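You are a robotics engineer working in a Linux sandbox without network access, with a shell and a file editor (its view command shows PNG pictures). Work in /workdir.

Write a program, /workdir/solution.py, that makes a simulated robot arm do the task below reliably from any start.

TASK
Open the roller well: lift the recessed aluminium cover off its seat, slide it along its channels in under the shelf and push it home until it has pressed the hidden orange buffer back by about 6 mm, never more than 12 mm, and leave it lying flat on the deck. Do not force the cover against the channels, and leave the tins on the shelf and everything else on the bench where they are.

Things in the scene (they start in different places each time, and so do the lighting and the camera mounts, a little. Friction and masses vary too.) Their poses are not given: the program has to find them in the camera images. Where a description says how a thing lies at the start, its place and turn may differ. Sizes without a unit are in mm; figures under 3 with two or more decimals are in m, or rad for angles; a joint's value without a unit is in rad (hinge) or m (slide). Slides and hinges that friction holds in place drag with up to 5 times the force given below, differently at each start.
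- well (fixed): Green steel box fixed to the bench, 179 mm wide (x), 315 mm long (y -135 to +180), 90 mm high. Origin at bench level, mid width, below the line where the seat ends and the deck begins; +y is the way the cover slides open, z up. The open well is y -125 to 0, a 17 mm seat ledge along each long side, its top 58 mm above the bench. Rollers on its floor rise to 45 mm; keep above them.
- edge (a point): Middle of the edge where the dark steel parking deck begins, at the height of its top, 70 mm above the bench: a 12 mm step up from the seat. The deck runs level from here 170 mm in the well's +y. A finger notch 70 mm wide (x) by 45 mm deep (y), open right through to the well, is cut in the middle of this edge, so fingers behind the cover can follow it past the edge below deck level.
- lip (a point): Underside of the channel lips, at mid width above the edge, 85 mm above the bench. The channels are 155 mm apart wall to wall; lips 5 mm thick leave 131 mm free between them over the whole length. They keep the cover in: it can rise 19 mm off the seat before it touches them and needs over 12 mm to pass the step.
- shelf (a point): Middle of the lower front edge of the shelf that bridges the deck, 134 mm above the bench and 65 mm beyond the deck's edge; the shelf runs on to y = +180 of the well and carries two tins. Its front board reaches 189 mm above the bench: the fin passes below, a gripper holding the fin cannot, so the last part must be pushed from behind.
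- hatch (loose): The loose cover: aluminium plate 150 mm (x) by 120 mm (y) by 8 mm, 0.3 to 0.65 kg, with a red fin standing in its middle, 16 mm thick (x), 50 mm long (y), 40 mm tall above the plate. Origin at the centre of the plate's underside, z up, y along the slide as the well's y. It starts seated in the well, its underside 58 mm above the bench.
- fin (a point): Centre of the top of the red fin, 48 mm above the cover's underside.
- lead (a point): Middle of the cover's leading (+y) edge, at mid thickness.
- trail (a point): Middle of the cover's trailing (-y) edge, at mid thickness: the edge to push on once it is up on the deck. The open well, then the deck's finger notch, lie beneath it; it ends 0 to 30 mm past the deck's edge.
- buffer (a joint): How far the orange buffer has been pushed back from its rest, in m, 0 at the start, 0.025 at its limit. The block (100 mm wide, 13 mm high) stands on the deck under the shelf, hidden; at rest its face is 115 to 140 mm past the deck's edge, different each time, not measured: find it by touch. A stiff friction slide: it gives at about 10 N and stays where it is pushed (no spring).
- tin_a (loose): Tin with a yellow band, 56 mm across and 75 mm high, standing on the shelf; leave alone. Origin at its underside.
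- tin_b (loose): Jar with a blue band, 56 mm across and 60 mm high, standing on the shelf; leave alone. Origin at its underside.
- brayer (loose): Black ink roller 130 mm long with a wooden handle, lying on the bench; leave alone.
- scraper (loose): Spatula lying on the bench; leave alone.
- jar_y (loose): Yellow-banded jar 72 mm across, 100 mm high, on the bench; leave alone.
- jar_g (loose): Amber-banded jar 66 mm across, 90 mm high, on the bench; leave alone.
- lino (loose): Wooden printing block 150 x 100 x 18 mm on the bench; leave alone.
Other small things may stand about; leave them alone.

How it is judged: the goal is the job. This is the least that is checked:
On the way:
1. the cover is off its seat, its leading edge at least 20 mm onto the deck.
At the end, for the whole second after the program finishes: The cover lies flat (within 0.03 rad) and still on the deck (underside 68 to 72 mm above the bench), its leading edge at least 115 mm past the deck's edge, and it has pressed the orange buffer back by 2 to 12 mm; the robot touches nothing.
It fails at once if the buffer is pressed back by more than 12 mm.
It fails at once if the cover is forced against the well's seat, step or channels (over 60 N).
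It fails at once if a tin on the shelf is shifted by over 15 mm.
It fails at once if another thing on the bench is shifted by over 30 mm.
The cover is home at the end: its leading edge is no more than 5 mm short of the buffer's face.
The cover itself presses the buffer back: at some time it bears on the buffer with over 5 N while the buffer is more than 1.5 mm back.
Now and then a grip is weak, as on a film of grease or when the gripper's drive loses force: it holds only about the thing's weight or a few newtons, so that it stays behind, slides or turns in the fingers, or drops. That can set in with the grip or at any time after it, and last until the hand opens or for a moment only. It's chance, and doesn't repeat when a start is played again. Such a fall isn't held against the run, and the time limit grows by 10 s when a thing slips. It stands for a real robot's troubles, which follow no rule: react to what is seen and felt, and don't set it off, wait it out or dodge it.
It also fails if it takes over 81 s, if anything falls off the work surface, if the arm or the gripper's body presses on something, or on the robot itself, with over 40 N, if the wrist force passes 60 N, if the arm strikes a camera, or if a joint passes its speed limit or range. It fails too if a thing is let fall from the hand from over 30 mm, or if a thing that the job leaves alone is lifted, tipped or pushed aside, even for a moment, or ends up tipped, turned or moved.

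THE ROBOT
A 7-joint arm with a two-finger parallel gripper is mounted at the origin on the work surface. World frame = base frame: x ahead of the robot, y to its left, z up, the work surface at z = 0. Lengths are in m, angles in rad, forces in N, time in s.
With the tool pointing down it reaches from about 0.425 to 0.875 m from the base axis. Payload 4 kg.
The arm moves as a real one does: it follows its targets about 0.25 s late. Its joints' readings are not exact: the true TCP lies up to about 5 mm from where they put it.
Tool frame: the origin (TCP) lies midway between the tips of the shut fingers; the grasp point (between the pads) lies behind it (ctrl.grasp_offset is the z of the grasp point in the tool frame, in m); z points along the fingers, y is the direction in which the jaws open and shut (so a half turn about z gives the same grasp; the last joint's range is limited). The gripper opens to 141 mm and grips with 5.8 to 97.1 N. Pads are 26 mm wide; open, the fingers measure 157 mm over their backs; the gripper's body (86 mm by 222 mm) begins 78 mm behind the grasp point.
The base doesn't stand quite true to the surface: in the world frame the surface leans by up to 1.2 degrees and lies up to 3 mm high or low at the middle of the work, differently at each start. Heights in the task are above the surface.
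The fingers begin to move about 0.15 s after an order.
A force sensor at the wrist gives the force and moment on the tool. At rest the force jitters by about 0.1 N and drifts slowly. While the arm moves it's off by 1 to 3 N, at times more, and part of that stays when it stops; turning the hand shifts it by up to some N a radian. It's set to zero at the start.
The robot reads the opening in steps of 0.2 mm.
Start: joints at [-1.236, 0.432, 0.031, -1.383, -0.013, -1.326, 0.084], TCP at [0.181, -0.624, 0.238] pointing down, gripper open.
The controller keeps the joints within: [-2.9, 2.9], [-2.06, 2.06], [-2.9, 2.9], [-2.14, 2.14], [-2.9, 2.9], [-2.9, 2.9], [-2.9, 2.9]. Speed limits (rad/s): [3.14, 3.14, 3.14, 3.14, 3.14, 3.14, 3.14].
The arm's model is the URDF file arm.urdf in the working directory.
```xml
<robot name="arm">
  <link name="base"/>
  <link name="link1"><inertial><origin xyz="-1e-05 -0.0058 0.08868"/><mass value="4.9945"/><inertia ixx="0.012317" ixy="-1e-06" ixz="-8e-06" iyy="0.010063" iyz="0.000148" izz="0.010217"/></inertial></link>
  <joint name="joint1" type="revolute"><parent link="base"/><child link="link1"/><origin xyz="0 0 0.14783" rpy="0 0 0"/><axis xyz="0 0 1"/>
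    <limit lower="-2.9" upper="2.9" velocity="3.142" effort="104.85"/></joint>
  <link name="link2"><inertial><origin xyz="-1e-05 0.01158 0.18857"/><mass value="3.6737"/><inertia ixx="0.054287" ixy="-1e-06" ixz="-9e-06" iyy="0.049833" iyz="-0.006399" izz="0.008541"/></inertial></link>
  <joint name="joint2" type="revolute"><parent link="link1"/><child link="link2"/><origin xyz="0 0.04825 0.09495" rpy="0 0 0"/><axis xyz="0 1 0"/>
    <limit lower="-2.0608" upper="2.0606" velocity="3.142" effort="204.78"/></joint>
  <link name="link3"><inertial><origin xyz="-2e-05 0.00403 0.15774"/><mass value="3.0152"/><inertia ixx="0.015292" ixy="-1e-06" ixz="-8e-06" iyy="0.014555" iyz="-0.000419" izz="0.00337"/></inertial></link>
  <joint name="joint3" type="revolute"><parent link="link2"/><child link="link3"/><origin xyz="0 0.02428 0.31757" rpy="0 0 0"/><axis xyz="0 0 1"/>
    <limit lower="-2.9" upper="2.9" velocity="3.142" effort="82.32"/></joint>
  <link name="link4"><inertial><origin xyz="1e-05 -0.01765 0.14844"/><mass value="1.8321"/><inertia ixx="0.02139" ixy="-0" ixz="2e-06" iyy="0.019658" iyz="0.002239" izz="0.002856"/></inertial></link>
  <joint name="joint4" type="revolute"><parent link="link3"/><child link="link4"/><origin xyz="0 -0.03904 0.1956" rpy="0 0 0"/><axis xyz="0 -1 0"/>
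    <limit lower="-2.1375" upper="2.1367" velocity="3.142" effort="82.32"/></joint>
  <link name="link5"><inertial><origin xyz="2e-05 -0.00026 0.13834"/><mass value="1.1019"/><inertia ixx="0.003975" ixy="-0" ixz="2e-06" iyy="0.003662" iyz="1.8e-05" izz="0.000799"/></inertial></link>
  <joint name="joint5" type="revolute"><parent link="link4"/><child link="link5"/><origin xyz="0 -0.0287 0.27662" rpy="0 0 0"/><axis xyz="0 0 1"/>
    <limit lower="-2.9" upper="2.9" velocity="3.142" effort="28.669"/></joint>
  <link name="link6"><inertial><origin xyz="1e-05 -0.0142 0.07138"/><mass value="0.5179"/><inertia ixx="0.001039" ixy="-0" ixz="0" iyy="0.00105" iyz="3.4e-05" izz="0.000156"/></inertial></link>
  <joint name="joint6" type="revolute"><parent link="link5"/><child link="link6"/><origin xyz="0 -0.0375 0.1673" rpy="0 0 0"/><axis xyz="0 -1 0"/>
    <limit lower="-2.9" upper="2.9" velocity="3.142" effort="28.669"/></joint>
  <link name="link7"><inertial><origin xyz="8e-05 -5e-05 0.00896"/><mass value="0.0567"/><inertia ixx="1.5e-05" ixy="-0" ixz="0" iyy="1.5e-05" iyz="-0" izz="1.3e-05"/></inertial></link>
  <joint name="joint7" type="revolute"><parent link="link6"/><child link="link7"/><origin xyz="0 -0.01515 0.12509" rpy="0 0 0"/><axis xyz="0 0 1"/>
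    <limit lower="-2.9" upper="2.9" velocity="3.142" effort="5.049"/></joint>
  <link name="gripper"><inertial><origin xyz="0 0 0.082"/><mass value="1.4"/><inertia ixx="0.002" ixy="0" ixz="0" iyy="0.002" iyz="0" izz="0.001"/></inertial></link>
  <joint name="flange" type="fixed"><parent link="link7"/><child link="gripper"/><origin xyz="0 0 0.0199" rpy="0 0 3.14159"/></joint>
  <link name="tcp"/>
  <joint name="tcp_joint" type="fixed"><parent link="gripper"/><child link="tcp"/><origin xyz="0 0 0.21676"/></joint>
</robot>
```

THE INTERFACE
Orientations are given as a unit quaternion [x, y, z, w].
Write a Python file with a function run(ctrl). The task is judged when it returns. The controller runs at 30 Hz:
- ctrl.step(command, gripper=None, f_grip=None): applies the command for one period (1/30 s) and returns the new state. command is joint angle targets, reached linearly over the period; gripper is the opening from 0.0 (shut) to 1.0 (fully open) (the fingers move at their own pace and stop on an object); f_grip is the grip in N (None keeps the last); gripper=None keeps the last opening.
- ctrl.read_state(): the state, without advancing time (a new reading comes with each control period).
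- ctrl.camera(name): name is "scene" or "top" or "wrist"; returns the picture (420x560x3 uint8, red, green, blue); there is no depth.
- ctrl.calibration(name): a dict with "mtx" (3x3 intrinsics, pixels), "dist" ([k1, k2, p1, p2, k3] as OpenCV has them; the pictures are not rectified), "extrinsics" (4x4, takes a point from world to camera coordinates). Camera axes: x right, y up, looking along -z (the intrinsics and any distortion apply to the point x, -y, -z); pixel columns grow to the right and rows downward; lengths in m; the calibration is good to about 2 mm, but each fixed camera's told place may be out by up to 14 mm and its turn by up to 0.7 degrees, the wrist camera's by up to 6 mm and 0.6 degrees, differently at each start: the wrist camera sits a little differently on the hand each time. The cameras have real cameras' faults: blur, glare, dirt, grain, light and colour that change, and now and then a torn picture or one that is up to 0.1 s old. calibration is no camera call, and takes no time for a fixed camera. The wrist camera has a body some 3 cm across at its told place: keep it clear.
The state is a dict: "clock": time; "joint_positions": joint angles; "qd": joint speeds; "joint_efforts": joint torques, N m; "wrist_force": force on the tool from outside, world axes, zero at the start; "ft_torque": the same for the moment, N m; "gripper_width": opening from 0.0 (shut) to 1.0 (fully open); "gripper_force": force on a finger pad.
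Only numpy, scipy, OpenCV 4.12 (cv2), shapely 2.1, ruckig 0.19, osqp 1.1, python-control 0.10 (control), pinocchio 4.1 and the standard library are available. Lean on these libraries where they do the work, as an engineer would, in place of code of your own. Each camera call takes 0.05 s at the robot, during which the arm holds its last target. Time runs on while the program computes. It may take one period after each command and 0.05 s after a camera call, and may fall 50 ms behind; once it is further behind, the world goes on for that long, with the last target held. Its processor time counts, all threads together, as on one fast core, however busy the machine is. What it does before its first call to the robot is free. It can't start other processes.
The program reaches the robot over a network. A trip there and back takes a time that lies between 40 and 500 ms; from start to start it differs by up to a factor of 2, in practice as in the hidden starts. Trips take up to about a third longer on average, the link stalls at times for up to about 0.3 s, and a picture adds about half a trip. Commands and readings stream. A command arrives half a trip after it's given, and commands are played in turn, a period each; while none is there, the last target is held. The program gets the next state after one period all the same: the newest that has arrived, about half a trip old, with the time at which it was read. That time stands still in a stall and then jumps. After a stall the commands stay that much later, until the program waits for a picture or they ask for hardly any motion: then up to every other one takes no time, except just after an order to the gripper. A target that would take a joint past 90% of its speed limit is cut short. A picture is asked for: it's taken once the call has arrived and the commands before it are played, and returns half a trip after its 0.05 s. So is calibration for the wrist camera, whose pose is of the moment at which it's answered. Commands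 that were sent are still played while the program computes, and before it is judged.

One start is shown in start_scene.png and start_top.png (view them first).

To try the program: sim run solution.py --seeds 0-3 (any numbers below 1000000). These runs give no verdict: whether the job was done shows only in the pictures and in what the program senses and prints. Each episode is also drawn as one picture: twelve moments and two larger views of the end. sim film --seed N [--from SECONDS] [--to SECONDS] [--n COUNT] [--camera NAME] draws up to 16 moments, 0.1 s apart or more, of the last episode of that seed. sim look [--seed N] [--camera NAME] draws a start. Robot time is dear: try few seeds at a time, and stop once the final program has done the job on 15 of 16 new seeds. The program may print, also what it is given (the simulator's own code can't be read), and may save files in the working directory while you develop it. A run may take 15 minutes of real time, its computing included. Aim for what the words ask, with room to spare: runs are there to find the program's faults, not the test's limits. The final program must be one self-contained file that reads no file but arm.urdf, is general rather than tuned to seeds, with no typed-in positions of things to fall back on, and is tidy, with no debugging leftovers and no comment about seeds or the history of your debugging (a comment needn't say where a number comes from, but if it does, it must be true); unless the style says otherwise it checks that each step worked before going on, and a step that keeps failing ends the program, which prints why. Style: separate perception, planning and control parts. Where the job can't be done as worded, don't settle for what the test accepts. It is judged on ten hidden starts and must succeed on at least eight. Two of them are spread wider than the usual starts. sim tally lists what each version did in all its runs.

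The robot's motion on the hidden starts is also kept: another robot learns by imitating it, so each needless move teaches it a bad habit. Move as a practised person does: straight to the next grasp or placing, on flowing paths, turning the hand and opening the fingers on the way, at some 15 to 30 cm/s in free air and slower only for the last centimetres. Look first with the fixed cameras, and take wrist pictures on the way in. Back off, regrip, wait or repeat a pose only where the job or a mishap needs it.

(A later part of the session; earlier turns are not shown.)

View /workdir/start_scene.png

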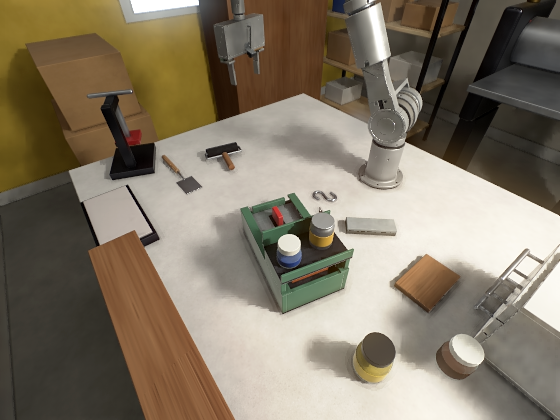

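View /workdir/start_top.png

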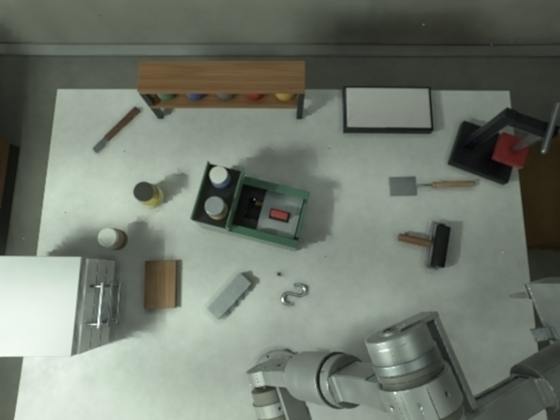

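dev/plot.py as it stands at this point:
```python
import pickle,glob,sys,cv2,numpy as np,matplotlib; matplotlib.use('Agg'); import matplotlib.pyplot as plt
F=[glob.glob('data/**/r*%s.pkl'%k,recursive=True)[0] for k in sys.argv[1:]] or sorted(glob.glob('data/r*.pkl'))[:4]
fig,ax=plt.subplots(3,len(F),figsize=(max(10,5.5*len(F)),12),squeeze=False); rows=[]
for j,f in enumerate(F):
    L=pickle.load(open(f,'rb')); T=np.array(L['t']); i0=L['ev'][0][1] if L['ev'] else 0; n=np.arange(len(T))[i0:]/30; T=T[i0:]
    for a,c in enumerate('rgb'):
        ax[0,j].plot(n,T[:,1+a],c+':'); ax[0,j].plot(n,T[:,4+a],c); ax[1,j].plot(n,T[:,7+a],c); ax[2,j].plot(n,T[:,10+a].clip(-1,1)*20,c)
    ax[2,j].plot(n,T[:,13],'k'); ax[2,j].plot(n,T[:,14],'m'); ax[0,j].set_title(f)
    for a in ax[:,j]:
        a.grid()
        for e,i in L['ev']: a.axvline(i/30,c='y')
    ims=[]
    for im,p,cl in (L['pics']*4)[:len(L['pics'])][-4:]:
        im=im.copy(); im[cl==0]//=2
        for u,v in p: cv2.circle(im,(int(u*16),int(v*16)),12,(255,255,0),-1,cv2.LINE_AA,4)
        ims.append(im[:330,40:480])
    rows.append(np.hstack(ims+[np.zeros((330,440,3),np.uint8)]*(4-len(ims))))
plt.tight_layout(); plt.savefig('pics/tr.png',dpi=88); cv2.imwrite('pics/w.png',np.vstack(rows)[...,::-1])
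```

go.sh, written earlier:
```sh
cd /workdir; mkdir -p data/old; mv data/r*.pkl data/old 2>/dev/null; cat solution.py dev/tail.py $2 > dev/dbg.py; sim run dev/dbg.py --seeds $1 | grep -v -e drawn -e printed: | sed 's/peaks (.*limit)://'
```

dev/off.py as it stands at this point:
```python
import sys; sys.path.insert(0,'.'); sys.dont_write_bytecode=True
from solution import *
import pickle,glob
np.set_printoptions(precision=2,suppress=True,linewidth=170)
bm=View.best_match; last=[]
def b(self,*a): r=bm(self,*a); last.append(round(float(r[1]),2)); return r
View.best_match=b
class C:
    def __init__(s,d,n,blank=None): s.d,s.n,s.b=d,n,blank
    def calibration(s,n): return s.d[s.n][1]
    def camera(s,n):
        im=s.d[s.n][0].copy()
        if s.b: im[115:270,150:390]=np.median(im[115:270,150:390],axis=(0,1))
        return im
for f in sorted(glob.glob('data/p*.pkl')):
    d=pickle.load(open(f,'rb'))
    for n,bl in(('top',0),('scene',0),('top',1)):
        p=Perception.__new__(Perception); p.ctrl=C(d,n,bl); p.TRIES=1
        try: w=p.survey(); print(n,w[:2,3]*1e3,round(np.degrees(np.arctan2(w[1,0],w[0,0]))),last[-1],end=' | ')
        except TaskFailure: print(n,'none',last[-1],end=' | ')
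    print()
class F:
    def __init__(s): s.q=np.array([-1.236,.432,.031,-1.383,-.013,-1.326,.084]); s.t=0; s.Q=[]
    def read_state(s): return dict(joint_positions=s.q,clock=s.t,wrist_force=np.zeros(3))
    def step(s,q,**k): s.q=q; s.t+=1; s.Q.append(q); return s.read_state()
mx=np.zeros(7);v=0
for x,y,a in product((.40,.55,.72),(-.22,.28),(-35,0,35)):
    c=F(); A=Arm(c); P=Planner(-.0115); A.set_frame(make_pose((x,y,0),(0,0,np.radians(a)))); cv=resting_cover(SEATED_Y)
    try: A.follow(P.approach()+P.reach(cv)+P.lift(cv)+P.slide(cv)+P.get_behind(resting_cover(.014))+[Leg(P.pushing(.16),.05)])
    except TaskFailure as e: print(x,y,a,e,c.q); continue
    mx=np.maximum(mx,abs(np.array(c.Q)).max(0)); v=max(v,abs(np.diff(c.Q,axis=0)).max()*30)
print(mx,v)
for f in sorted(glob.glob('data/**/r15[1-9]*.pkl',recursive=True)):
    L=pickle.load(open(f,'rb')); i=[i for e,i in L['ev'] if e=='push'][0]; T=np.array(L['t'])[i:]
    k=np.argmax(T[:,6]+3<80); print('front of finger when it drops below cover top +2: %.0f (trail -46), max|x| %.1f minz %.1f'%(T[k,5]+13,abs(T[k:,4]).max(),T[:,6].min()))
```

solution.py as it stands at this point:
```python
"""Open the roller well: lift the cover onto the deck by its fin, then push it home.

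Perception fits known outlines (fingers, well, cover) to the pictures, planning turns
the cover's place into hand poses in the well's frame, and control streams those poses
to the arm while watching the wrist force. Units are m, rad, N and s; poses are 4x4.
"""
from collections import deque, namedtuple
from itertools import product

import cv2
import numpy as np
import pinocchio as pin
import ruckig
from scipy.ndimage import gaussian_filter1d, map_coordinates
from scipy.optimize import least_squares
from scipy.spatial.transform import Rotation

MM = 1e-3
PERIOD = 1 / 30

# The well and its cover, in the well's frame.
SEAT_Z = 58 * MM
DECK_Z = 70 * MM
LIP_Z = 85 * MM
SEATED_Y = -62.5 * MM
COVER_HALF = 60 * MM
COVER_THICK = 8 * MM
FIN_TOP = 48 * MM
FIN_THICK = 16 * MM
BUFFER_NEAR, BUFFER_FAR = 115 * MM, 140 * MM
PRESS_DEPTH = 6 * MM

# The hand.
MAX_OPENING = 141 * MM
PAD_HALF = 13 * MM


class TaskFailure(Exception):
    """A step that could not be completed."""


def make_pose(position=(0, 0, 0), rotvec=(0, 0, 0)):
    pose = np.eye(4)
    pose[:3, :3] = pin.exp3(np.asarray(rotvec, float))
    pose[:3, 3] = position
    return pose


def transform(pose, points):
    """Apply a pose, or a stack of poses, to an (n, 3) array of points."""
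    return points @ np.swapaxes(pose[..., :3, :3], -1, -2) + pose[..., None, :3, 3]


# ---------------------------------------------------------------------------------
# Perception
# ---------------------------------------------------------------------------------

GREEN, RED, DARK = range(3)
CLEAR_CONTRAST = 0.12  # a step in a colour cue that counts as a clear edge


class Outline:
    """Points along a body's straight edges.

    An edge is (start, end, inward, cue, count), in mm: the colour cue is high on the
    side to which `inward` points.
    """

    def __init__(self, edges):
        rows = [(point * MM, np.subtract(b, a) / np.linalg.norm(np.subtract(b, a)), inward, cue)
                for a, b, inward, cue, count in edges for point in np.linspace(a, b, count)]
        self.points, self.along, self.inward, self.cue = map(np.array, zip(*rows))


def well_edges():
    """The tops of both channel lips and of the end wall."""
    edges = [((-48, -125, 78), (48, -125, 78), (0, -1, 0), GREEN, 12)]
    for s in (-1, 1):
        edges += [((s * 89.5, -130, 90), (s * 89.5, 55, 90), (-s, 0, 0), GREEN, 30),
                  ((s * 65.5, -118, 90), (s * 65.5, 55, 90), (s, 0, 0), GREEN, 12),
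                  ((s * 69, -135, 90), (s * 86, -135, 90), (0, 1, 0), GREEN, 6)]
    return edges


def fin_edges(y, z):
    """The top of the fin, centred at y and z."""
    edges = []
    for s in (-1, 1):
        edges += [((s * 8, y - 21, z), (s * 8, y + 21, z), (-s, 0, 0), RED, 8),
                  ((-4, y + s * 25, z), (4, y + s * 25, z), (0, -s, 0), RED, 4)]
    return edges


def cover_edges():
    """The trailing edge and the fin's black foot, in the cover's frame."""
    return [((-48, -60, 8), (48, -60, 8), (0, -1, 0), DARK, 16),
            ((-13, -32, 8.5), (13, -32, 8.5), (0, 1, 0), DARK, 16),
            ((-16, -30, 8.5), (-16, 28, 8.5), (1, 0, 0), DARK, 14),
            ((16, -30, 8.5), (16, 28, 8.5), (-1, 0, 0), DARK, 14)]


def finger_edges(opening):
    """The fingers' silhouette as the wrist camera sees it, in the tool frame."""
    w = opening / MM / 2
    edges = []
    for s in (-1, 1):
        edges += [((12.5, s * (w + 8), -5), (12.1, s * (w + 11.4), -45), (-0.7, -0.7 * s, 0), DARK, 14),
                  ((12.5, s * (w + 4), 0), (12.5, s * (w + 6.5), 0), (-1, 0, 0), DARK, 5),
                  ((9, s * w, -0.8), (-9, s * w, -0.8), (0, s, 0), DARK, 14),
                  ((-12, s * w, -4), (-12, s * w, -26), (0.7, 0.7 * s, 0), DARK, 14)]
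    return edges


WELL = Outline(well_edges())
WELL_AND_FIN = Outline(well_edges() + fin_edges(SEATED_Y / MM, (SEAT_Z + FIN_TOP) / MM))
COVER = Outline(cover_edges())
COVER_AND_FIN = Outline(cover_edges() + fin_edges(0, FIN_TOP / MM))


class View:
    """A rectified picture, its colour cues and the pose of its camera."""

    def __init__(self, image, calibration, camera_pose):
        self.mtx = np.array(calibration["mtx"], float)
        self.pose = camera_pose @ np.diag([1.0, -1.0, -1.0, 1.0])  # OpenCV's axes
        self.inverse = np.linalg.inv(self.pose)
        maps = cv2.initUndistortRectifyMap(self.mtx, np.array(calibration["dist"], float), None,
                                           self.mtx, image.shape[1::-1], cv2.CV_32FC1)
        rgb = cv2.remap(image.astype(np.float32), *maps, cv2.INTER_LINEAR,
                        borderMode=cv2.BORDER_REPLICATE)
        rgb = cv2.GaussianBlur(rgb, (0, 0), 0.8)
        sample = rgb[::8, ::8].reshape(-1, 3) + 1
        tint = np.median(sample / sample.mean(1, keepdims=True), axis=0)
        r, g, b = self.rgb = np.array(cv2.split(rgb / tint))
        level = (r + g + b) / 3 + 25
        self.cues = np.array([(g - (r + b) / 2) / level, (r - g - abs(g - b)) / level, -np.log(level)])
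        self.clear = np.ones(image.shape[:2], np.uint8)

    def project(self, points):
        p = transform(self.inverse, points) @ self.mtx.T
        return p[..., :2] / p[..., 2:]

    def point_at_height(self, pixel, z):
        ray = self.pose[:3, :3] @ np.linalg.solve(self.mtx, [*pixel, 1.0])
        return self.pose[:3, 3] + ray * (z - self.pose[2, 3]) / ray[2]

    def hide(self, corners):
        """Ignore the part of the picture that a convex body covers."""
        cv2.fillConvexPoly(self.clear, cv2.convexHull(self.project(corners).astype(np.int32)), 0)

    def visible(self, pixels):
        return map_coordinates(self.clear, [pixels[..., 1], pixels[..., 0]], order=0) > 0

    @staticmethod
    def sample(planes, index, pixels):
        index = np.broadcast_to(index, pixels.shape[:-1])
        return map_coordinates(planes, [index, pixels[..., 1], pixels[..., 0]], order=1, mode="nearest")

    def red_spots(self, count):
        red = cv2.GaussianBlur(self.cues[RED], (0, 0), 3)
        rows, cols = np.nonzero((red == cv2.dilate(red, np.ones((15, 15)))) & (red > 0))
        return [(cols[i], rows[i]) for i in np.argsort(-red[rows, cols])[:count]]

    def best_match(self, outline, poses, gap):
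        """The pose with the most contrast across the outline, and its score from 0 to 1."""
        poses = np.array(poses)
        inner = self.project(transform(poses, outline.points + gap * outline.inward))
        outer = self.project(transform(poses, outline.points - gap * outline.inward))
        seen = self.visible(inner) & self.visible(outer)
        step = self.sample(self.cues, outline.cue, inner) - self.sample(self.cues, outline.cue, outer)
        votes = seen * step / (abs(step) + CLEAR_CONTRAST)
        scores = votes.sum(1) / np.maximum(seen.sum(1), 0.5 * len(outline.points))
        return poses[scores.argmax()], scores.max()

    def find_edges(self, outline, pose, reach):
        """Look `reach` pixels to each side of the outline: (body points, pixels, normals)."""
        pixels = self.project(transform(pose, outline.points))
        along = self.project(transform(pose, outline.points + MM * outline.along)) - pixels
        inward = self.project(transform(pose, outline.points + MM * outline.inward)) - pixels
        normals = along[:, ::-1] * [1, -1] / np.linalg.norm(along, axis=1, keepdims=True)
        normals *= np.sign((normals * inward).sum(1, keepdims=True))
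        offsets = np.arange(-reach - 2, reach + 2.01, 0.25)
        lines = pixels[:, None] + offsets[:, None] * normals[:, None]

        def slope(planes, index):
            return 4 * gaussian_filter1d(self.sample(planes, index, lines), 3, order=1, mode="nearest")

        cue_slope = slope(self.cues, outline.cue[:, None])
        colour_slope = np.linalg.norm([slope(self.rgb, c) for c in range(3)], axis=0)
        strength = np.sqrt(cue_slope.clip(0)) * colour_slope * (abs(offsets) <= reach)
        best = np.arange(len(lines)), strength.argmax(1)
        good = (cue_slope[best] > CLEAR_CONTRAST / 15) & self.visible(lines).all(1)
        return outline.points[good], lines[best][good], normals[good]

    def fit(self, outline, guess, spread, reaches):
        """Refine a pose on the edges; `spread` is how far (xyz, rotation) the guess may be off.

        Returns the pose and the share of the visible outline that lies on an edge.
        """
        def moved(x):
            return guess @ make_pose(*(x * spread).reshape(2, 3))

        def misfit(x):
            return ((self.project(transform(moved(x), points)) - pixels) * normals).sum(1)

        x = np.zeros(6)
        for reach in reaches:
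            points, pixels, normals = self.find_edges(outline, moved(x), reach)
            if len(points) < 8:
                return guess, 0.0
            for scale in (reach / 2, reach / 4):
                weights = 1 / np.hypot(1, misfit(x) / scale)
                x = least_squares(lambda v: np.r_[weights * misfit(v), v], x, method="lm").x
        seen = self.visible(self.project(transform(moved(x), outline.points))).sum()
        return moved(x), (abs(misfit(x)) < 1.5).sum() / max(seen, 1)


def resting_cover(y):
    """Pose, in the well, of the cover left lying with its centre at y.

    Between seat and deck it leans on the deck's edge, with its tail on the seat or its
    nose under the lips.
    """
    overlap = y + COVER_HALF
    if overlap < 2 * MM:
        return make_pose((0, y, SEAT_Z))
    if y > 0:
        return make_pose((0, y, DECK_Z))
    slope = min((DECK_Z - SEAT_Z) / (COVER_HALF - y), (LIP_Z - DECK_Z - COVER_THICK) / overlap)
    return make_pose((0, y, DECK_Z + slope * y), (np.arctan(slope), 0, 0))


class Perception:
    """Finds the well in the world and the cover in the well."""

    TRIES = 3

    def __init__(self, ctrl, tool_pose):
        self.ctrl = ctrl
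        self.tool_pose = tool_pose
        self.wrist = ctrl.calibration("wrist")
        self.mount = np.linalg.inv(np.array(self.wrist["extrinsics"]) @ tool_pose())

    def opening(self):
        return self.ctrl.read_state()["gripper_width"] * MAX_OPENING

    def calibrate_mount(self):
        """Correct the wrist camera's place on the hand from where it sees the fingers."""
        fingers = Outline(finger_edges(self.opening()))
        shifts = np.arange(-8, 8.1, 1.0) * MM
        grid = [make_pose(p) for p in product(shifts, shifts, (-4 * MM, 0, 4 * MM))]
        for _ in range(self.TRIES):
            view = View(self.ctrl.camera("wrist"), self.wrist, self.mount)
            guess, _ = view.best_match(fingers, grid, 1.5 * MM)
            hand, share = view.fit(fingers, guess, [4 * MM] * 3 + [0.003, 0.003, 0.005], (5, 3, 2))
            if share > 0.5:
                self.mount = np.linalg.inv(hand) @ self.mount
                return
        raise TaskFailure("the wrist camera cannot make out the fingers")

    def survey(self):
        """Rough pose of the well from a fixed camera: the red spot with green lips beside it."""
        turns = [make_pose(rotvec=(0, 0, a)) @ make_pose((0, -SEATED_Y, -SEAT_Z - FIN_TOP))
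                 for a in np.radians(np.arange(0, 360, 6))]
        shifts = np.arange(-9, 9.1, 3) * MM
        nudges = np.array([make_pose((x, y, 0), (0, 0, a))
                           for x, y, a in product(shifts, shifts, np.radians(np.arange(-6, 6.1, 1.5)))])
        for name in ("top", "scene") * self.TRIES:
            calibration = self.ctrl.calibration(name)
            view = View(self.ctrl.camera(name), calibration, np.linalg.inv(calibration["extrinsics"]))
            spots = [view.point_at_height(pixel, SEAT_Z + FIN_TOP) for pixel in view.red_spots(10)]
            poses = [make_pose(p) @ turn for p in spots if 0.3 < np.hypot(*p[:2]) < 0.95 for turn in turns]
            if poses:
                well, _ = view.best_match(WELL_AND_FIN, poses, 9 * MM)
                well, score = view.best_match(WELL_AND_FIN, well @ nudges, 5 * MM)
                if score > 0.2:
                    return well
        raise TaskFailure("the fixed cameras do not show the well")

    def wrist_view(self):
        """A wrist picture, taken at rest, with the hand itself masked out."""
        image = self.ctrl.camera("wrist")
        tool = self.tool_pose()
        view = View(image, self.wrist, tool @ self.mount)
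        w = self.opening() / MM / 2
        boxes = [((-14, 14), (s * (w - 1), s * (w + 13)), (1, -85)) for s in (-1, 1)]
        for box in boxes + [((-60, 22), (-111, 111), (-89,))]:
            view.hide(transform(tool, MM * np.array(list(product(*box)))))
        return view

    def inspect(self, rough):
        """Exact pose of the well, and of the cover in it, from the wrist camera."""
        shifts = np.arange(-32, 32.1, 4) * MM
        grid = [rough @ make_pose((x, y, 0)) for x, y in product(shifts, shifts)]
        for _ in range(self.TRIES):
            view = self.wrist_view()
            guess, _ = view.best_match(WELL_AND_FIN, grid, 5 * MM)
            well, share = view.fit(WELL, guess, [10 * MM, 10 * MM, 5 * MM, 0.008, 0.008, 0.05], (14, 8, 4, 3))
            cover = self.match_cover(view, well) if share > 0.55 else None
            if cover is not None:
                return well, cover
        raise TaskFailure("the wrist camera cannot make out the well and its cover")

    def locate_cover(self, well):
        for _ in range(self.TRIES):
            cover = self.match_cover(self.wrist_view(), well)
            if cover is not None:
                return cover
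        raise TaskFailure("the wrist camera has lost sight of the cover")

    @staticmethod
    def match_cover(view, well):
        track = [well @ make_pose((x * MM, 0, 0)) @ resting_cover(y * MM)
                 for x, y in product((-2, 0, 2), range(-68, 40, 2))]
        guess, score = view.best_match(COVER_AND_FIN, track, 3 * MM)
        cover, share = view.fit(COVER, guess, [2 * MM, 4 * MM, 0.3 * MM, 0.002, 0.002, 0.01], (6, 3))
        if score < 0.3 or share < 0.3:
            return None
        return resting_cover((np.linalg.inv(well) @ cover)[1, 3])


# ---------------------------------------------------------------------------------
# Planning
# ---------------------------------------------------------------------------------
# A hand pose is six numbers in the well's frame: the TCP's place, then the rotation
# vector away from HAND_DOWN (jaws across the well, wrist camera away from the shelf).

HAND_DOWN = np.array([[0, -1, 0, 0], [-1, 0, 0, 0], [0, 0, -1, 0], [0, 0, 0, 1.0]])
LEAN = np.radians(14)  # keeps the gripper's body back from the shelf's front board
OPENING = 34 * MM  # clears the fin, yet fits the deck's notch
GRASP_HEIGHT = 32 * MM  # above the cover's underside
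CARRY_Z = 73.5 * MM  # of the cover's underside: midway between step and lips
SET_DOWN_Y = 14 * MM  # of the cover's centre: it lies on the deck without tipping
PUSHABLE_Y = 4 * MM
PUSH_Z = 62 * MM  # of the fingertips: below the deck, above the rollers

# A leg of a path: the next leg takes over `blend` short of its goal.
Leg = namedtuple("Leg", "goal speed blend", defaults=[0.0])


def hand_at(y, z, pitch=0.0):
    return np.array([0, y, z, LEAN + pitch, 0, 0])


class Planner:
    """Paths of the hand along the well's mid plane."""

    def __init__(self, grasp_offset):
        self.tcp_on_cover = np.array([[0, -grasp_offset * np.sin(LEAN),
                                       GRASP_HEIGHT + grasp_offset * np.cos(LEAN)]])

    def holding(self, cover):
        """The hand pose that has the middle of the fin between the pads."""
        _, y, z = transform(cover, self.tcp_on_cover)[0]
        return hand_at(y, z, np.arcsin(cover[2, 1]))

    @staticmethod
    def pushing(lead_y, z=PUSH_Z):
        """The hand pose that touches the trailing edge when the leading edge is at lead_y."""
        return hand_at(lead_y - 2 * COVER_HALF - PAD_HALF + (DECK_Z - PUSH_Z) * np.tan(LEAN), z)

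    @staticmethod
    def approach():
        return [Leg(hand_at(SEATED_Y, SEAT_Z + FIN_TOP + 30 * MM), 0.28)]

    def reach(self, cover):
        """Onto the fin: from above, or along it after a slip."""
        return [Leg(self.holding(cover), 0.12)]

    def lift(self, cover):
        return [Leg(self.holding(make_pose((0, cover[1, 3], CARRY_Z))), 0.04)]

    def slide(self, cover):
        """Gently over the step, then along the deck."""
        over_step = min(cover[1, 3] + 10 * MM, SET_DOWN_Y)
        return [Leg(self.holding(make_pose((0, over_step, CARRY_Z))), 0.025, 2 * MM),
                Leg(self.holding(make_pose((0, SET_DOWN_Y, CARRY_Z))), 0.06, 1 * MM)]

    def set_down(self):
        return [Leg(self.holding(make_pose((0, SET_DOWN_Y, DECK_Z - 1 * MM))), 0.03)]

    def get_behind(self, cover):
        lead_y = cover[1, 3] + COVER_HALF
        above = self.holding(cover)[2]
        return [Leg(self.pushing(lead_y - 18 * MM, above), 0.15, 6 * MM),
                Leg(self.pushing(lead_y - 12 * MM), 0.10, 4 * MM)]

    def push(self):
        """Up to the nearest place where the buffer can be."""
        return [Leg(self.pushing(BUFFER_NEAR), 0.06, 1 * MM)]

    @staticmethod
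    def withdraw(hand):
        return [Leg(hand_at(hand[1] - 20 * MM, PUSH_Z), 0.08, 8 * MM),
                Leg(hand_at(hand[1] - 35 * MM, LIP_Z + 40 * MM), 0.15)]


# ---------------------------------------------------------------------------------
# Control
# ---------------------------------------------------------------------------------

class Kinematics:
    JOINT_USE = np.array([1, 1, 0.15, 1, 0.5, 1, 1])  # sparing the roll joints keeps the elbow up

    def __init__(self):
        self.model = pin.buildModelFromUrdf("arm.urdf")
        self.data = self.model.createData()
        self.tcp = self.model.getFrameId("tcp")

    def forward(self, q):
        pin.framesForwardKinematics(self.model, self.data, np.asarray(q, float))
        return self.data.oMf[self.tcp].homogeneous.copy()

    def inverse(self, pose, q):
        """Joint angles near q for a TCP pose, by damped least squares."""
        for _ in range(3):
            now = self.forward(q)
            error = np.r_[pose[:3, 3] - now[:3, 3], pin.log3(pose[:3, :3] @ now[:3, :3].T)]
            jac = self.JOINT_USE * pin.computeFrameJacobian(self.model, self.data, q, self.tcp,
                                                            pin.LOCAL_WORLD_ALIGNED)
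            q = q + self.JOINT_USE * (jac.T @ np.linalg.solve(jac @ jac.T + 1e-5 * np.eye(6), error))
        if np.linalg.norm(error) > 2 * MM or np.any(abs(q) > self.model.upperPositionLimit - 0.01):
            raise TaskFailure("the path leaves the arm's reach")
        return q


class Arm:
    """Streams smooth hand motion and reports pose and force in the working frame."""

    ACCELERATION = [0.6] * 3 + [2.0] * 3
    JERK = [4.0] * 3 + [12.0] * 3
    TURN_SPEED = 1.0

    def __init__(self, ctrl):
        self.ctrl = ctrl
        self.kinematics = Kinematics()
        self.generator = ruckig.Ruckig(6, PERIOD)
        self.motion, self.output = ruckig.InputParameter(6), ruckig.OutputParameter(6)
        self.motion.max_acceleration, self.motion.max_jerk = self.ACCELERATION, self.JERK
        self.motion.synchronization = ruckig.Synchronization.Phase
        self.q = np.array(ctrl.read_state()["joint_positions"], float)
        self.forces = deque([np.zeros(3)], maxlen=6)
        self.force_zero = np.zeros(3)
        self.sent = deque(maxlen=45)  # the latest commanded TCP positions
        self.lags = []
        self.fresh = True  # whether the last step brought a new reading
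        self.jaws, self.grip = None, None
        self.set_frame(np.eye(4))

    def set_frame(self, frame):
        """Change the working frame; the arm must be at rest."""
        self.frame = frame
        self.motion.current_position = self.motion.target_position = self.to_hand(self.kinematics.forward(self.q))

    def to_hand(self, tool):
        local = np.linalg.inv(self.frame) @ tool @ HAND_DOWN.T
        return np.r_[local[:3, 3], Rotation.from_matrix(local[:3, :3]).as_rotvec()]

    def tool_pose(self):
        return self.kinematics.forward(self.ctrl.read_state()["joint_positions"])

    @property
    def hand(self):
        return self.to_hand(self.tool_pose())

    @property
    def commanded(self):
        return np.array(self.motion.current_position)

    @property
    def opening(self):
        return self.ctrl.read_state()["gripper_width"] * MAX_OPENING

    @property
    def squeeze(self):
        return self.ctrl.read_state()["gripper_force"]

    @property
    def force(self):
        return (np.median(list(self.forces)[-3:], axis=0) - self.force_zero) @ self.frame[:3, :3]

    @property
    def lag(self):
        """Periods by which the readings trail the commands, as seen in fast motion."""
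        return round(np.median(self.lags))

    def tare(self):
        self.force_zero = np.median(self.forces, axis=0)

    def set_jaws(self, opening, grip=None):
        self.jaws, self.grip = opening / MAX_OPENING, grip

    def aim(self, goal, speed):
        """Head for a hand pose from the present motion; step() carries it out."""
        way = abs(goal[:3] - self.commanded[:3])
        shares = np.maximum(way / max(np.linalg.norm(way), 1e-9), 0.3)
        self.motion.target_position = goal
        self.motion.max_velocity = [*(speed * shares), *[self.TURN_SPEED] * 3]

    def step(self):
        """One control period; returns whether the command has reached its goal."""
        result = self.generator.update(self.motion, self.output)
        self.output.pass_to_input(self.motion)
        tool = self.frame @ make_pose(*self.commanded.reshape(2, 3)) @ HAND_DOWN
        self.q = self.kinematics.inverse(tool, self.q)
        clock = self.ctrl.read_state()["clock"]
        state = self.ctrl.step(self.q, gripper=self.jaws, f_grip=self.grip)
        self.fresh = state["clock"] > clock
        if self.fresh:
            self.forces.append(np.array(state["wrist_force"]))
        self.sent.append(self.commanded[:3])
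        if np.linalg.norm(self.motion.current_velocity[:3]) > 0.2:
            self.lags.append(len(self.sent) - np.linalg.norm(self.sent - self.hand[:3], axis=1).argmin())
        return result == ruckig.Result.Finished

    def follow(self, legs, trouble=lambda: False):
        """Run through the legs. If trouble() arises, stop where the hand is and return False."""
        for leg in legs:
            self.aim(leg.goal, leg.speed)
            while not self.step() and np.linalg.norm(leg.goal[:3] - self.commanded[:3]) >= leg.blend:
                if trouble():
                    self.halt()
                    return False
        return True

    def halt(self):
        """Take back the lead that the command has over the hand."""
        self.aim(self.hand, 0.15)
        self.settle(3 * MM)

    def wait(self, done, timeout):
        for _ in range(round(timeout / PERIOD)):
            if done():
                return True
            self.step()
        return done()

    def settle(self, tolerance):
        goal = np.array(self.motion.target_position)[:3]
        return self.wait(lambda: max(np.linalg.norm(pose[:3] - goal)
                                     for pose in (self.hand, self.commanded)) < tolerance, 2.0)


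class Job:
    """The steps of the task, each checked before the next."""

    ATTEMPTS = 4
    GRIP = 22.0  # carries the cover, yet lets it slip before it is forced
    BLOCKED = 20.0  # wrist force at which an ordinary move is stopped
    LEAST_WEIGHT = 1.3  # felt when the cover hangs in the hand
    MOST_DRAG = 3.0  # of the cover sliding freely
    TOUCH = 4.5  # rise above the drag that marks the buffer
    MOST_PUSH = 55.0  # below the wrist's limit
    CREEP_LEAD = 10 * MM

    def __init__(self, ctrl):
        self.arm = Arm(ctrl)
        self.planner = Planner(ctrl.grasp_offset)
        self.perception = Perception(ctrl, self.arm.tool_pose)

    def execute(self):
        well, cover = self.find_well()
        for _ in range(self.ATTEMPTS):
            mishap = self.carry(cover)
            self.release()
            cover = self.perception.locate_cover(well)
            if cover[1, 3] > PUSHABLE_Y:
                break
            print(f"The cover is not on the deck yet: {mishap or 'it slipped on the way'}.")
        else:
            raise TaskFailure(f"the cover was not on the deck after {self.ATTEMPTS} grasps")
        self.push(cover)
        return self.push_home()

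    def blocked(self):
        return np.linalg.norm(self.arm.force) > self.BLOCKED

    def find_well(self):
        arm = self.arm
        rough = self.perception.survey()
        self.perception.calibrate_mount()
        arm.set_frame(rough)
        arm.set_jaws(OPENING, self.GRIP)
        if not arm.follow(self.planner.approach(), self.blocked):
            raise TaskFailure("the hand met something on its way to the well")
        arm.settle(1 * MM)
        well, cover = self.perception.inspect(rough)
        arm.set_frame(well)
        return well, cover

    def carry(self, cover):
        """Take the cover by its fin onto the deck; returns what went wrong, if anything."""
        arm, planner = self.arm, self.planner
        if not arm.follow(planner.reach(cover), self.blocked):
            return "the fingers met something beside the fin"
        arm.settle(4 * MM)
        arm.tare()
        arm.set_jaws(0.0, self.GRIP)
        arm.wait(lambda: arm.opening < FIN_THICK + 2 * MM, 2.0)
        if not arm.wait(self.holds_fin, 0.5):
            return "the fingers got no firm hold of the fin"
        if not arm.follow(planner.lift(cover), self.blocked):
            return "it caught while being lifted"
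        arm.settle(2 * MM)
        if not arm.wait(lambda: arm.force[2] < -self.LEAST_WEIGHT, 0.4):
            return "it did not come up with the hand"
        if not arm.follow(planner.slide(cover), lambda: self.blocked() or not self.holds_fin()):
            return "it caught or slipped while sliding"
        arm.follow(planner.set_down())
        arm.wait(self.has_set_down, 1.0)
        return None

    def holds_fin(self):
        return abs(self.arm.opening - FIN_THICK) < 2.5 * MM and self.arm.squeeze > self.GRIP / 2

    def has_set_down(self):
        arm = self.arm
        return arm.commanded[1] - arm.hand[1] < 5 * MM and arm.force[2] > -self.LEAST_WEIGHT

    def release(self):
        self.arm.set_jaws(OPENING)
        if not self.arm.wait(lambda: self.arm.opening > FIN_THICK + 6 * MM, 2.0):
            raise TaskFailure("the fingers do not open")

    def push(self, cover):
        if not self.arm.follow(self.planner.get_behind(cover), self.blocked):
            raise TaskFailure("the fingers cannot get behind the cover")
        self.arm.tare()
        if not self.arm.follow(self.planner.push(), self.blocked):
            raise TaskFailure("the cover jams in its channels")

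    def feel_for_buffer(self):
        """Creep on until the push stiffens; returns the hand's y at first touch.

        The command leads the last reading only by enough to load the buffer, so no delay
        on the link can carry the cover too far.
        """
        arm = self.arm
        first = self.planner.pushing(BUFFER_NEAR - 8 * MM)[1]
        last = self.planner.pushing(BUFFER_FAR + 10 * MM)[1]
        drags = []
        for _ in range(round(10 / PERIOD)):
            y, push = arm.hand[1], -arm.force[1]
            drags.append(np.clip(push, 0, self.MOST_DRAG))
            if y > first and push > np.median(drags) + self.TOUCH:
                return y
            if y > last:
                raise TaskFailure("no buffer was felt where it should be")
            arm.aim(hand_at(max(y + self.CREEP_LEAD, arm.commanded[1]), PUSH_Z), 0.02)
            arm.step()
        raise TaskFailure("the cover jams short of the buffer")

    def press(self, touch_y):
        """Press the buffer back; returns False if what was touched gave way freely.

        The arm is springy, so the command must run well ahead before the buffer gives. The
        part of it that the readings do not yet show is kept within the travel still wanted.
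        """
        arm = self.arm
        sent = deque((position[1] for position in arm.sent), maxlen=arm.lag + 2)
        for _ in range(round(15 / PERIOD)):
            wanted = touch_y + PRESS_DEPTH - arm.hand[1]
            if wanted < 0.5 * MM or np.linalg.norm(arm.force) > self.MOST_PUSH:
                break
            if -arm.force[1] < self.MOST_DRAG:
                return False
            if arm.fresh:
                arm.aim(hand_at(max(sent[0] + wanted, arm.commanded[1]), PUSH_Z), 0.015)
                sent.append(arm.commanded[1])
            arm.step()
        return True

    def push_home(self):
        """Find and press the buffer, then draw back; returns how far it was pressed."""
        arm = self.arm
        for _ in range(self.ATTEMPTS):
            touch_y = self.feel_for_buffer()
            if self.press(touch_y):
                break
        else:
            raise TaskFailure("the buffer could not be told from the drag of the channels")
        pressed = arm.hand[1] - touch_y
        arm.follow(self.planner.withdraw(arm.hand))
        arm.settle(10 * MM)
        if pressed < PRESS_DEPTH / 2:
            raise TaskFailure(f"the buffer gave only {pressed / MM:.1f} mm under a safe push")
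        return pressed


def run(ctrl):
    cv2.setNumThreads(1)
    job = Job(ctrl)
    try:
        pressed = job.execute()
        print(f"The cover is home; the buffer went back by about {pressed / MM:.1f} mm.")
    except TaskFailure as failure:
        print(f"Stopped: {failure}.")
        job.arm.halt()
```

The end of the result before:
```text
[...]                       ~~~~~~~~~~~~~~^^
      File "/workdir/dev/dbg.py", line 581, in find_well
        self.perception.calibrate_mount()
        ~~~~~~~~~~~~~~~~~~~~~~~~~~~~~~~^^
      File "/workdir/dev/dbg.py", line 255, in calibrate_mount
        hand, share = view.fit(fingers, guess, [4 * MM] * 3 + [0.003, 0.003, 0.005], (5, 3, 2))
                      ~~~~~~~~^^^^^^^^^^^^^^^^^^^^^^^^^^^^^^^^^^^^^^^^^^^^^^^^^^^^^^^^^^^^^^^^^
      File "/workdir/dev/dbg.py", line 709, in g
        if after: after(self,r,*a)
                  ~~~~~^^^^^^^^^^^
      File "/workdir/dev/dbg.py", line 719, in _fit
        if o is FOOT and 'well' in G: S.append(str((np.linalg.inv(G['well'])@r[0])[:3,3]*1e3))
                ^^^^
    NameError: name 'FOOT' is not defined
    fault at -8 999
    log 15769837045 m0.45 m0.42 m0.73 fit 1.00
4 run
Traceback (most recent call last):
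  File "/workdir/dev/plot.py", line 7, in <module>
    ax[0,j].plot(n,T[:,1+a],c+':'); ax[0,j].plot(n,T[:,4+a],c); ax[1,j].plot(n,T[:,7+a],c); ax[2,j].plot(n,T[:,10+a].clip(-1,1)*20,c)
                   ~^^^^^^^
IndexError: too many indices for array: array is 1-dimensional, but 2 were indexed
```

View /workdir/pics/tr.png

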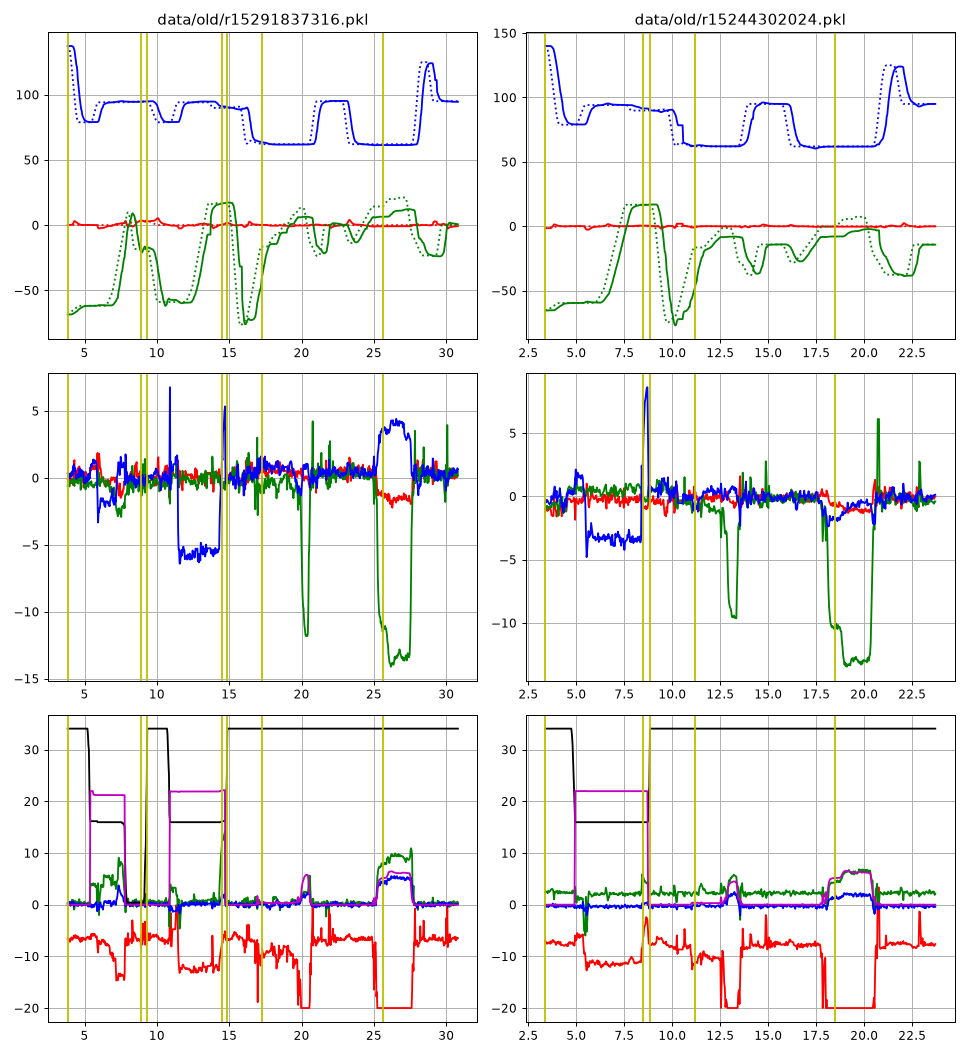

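```bash
cd /workdir; sed -i s/FOOT/COVER/g dev/tail.py; python3 - <<'E'
s=open('solution.py').read()
def rep(a,b):
    global s
    assert a in s,a
    s=s.replace(a,b)
rep('''def fin_edges(y, z):''','''def shelf_edges():
    """The dark bulk of the shelf against the bench, which tells the well's ends apart."""
    return [((-85, 180, 134), (85, 180, 134), (0, -1, 0), DARK, 16)] + [
        ((s * 89.5, 75, 134), (s * 89.5, 175, 134), (-s, 0, 0), DARK, 14) for s in (-1, 1)]


def fin_edges(y, z):''')
rep('''WELL_AND_FIN = Outline(well_edges() + fin_edges(SEATED_Y / MM, (SEAT_Z + FIN_TOP) / MM))
''','''SEATED_FIN = fin_edges(SEATED_Y / MM, (SEAT_Z + FIN_TOP) / MM)
WELL_AND_FIN = Outline(well_edges() + SEATED_FIN)
WHOLE_WELL = Outline(well_edges() + SEATED_FIN + shelf_edges())
''')
rep("view.best_match(WELL_AND_FIN, poses, 9 * MM)","view.best_match(WHOLE_WELL, poses, 9 * MM)")
rep('''    def approach():
        return [Leg(hand_at(SEATED_Y, SEAT_Z + FIN_TOP + 30 * MM), 0.28)]
''','''    def approach(hand, base):
        """To above the fin, bowing outward where the straight way runs too near the arm's base."""
        goal = hand_at(SEATED_Y, SEAT_Z + FIN_TOP + 30 * MM)
        way = goal - hand
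        nearest = hand + way * np.clip((base - hand[:2]) @ way[:2] / (way[:2] @ way[:2]), 0, 0.7)
        radius = np.linalg.norm(nearest[:2] - base)
        if radius > INNER_REACH - 30 * MM:
            return [Leg(goal, 0.28)]
        nearest[:2] = base + (nearest[:2] - base) * INNER_REACH / radius
        return [Leg(nearest, 0.28, 0.12), Leg(goal, 0.28)]
''')
rep('''# The hand.
''','''# The robot.
INNER_REACH = 0.425
''')
rep('''        if not arm.follow(self.planner.approach(), self.blocked):''','''        base = np.linalg.inv(rough)[:2, 3]
        if not arm.follow(self.planner.approach(arm.commanded, base), self.blocked):''')
open('solution.py','w').write(s)
t=open('dev/off.py').read()
t=t.replace("P.approach()","P.approach(A.commanded,np.linalg.inv(A.frame)[:2,3])")
t=t.replace("def b(self,*a): r=bm(self,*a); last","""def b(self,*a):
    r=bm(self,*a)
    if a[0] is WHOLE_WELL: print('(%.2f vs %.2f)'%(r[1],bm(self,a[0],[p for p in a[1] if p[:3,0]@r[0][:3,0]<.8],a[2])[1]),end=' ')
    last""")
t=t[:t.index("for f in sorted(glob.glob('data/**")]
open('dev/off.py','w').write(t)
E
python3 dev/off.py && bash dev/go.sh 12-15 dev/fault.py;  python3 dev/plot.py
```

View /workdir/pics/tr.png

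```text
(0.54 vs 0.28) top [492.83  48.56] 0 0.45 | (0.38 vs 0.25) scene [532.31  46.68] -8 0.3 | (0.13 vs 0.10) (0.13 vs 0.10) top none 0.03 | 
(0.55 vs 0.27) top [631.17 105.42] 3 0.45 | (0.54 vs 0.29) scene [616.25 122.42] 4 0.47 | (0.14 vs 0.13) (0.14 vs 0.13) top none 0.09 | 
(0.55 vs 0.29) top [ 631.96 -116.89] 12 0.41 | (0.43 vs 0.26) scene [637.03 -99.98] 12 0.5 | (0.16 vs 0.13) (0.16 vs 0.13) top none 0.1 | 
(0.35 vs 0.25) top [493.8   41.18] 4 0.34 | (0.43 vs 0.33) scene [473.03  37.31] 4 0.5 | (0.15 vs 0.14) (0.15 vs 0.14) top none 0.12 | 
(0.34 vs 0.23) top [641.43 162.88] -2 0.37 | (0.58 vs 0.38) scene [647.01 161.51] 2 0.57 | (0.17 vs 0.12) (0.17 vs 0.12) top none 0.07 | 
(0.54 vs 0.30) top [527.08 -33.99] -4 0.42 | (0.53 vs 0.36) scene [521.04 -20.12] -4 0.47 | (0.15 vs 0.14) (0.15 vs 0.14) top none 0.12 | 
(0.62 vs 0.31) top [479.87  95.71] 0 0.46 | (0.49 vs 0.31) scene [490.17 100.91] 0 0.52 | (0.19 vs 0.14) (0.19 vs 0.14) top none 0.12 | 
(0.61 vs 0.35) top [ 475.57 -108.49] -11 0.44 | (0.38 vs 0.38) scene [ 457.59 -250.62] 171 0.37 | (0.14 vs 0.14) (0.14 vs 0.14) top none 0.11 | 
0.4 0.28 -35 the path leaves the arm's reach [-0.22 -0.03  0.04 -2.12  0.19 -1.01  1.62]
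0.4 0.28 0 the path leaves the arm's reach [ 0.35  0.18  0.06 -2.13  0.31 -0.76  1.75]
[1.24 1.04 0.06 2.08 0.33 1.71 2.6 ] 0.8555981538865542
seed 12: ran (23.55 s, 0.06 s of it while the program computed)
   {'wrist_N': 13.85, 'joint_speed': 0.16}
    fault at -31 999
    The cover is not on the deck yet: it caught or slipped while sliding.
    The cover is home; the buffer went back by about 5.5 mm.
    log 16043076642 m0.41 m0.40 m0.69 fit 1.00 [ 2.  -0.8 -3.7] [ 0. -0. -0.] m0.57 fit 0.78 [658.6  34.7   1.1] [ 0.1 -0.3  4.2] m0.76 fit 0.98 [ -1.2 -62.3  58. ] m0.84 fit 0.89 [ -0.4 -41.6  65.3] m0.83 fit 0.85 [-0.5 11.9 70.1] | touch lead 120.7 TRAVEL 6.2 lag 12
seed 13: ran (23.83 s, 0.06 s of it while the program computed)
   {'wrist_N': 14.01, 'joint_speed': 0.16}
    fault at -29 6
    The cover is not on the deck yet: it caught or slipped while sliding.
    The cover is home; the buffer went back by about 5.5 mm.
    log 16045499858 m0.60 m0.45 m0.72 fit 0.99 [ 0.2  3.4 -2.2] [-0.   0.1  0.1] m0.57 fit 0.74 [607.    2.2  -4.3] [0.5 0.3 7.6] m0.81 fit 0.98 [  0.7 -62.1  58. ] m0.87 fit 0.80 [  0.  -48.1  64.8] m0.83 fit 0.89 [-0.3 12.  70.2] | touch lead 124.0 TRAVEL 6.1 lag 12
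seed 14: ran (24.52 s, 0.06 s of it while the program computed)
   {'wrist_N': 13.85, 'joint_speed': 0.16}
    fault at -21 6
    The cover is not on the deck yet: it caught or slipped while sliding.
    The cover is home; the buffer went back by about 5.7 mm.
    log 16045923217 m0.57 m0.43 m0.74 fit 1.00 [-2.3  1.1 -0.7] [ 0.   0.  -0.1] m0.50 fit 0.70 [572.7  15.5  -2. ] [0.1 0.1 4. ] m0.76 fit 0.92 [  0.5 -62.5  58. ] m0.84 fit 0.66 [  0.3 -38.2  65.5] m0.76 fit 0.75 [-0.1 10.8 70.1] | touch lead 116.9 TRAVEL 6.3 lag 14
seed 15: ran (29.91 s)
   {'wrist_N': 19.76, 'joint_speed': 0.17}
    fault at -8 999
    The cover is not on the deck yet: it caught or slipped while sliding.
    The cover is not on the deck yet: it slipped on the way.
    The cover is home; the buffer went back by about 5.5 mm.
    log 16066771314 m0.43 m0.42 m0.73 fit 1.00 [ 0.5 -5.7 -3.8] [ 0.  -0.1 -0.1] m0.53 fit 0.75 [501.7 144.1  -3.5] [ 0.8  0.1 11.6] m0.78 fit 1.00 [ -1.  -62.3  58. ] m0.84 fit 0.85 [ -0.  -16.1  67.7] m0.83 fit 0.78 [ 0.4 -2.6 69.9] m0.83 fit 0.88 [-0.1  9.9 70.2] | touch lead 123.4 TRAVEL 6.0 lag 13
4 run
```

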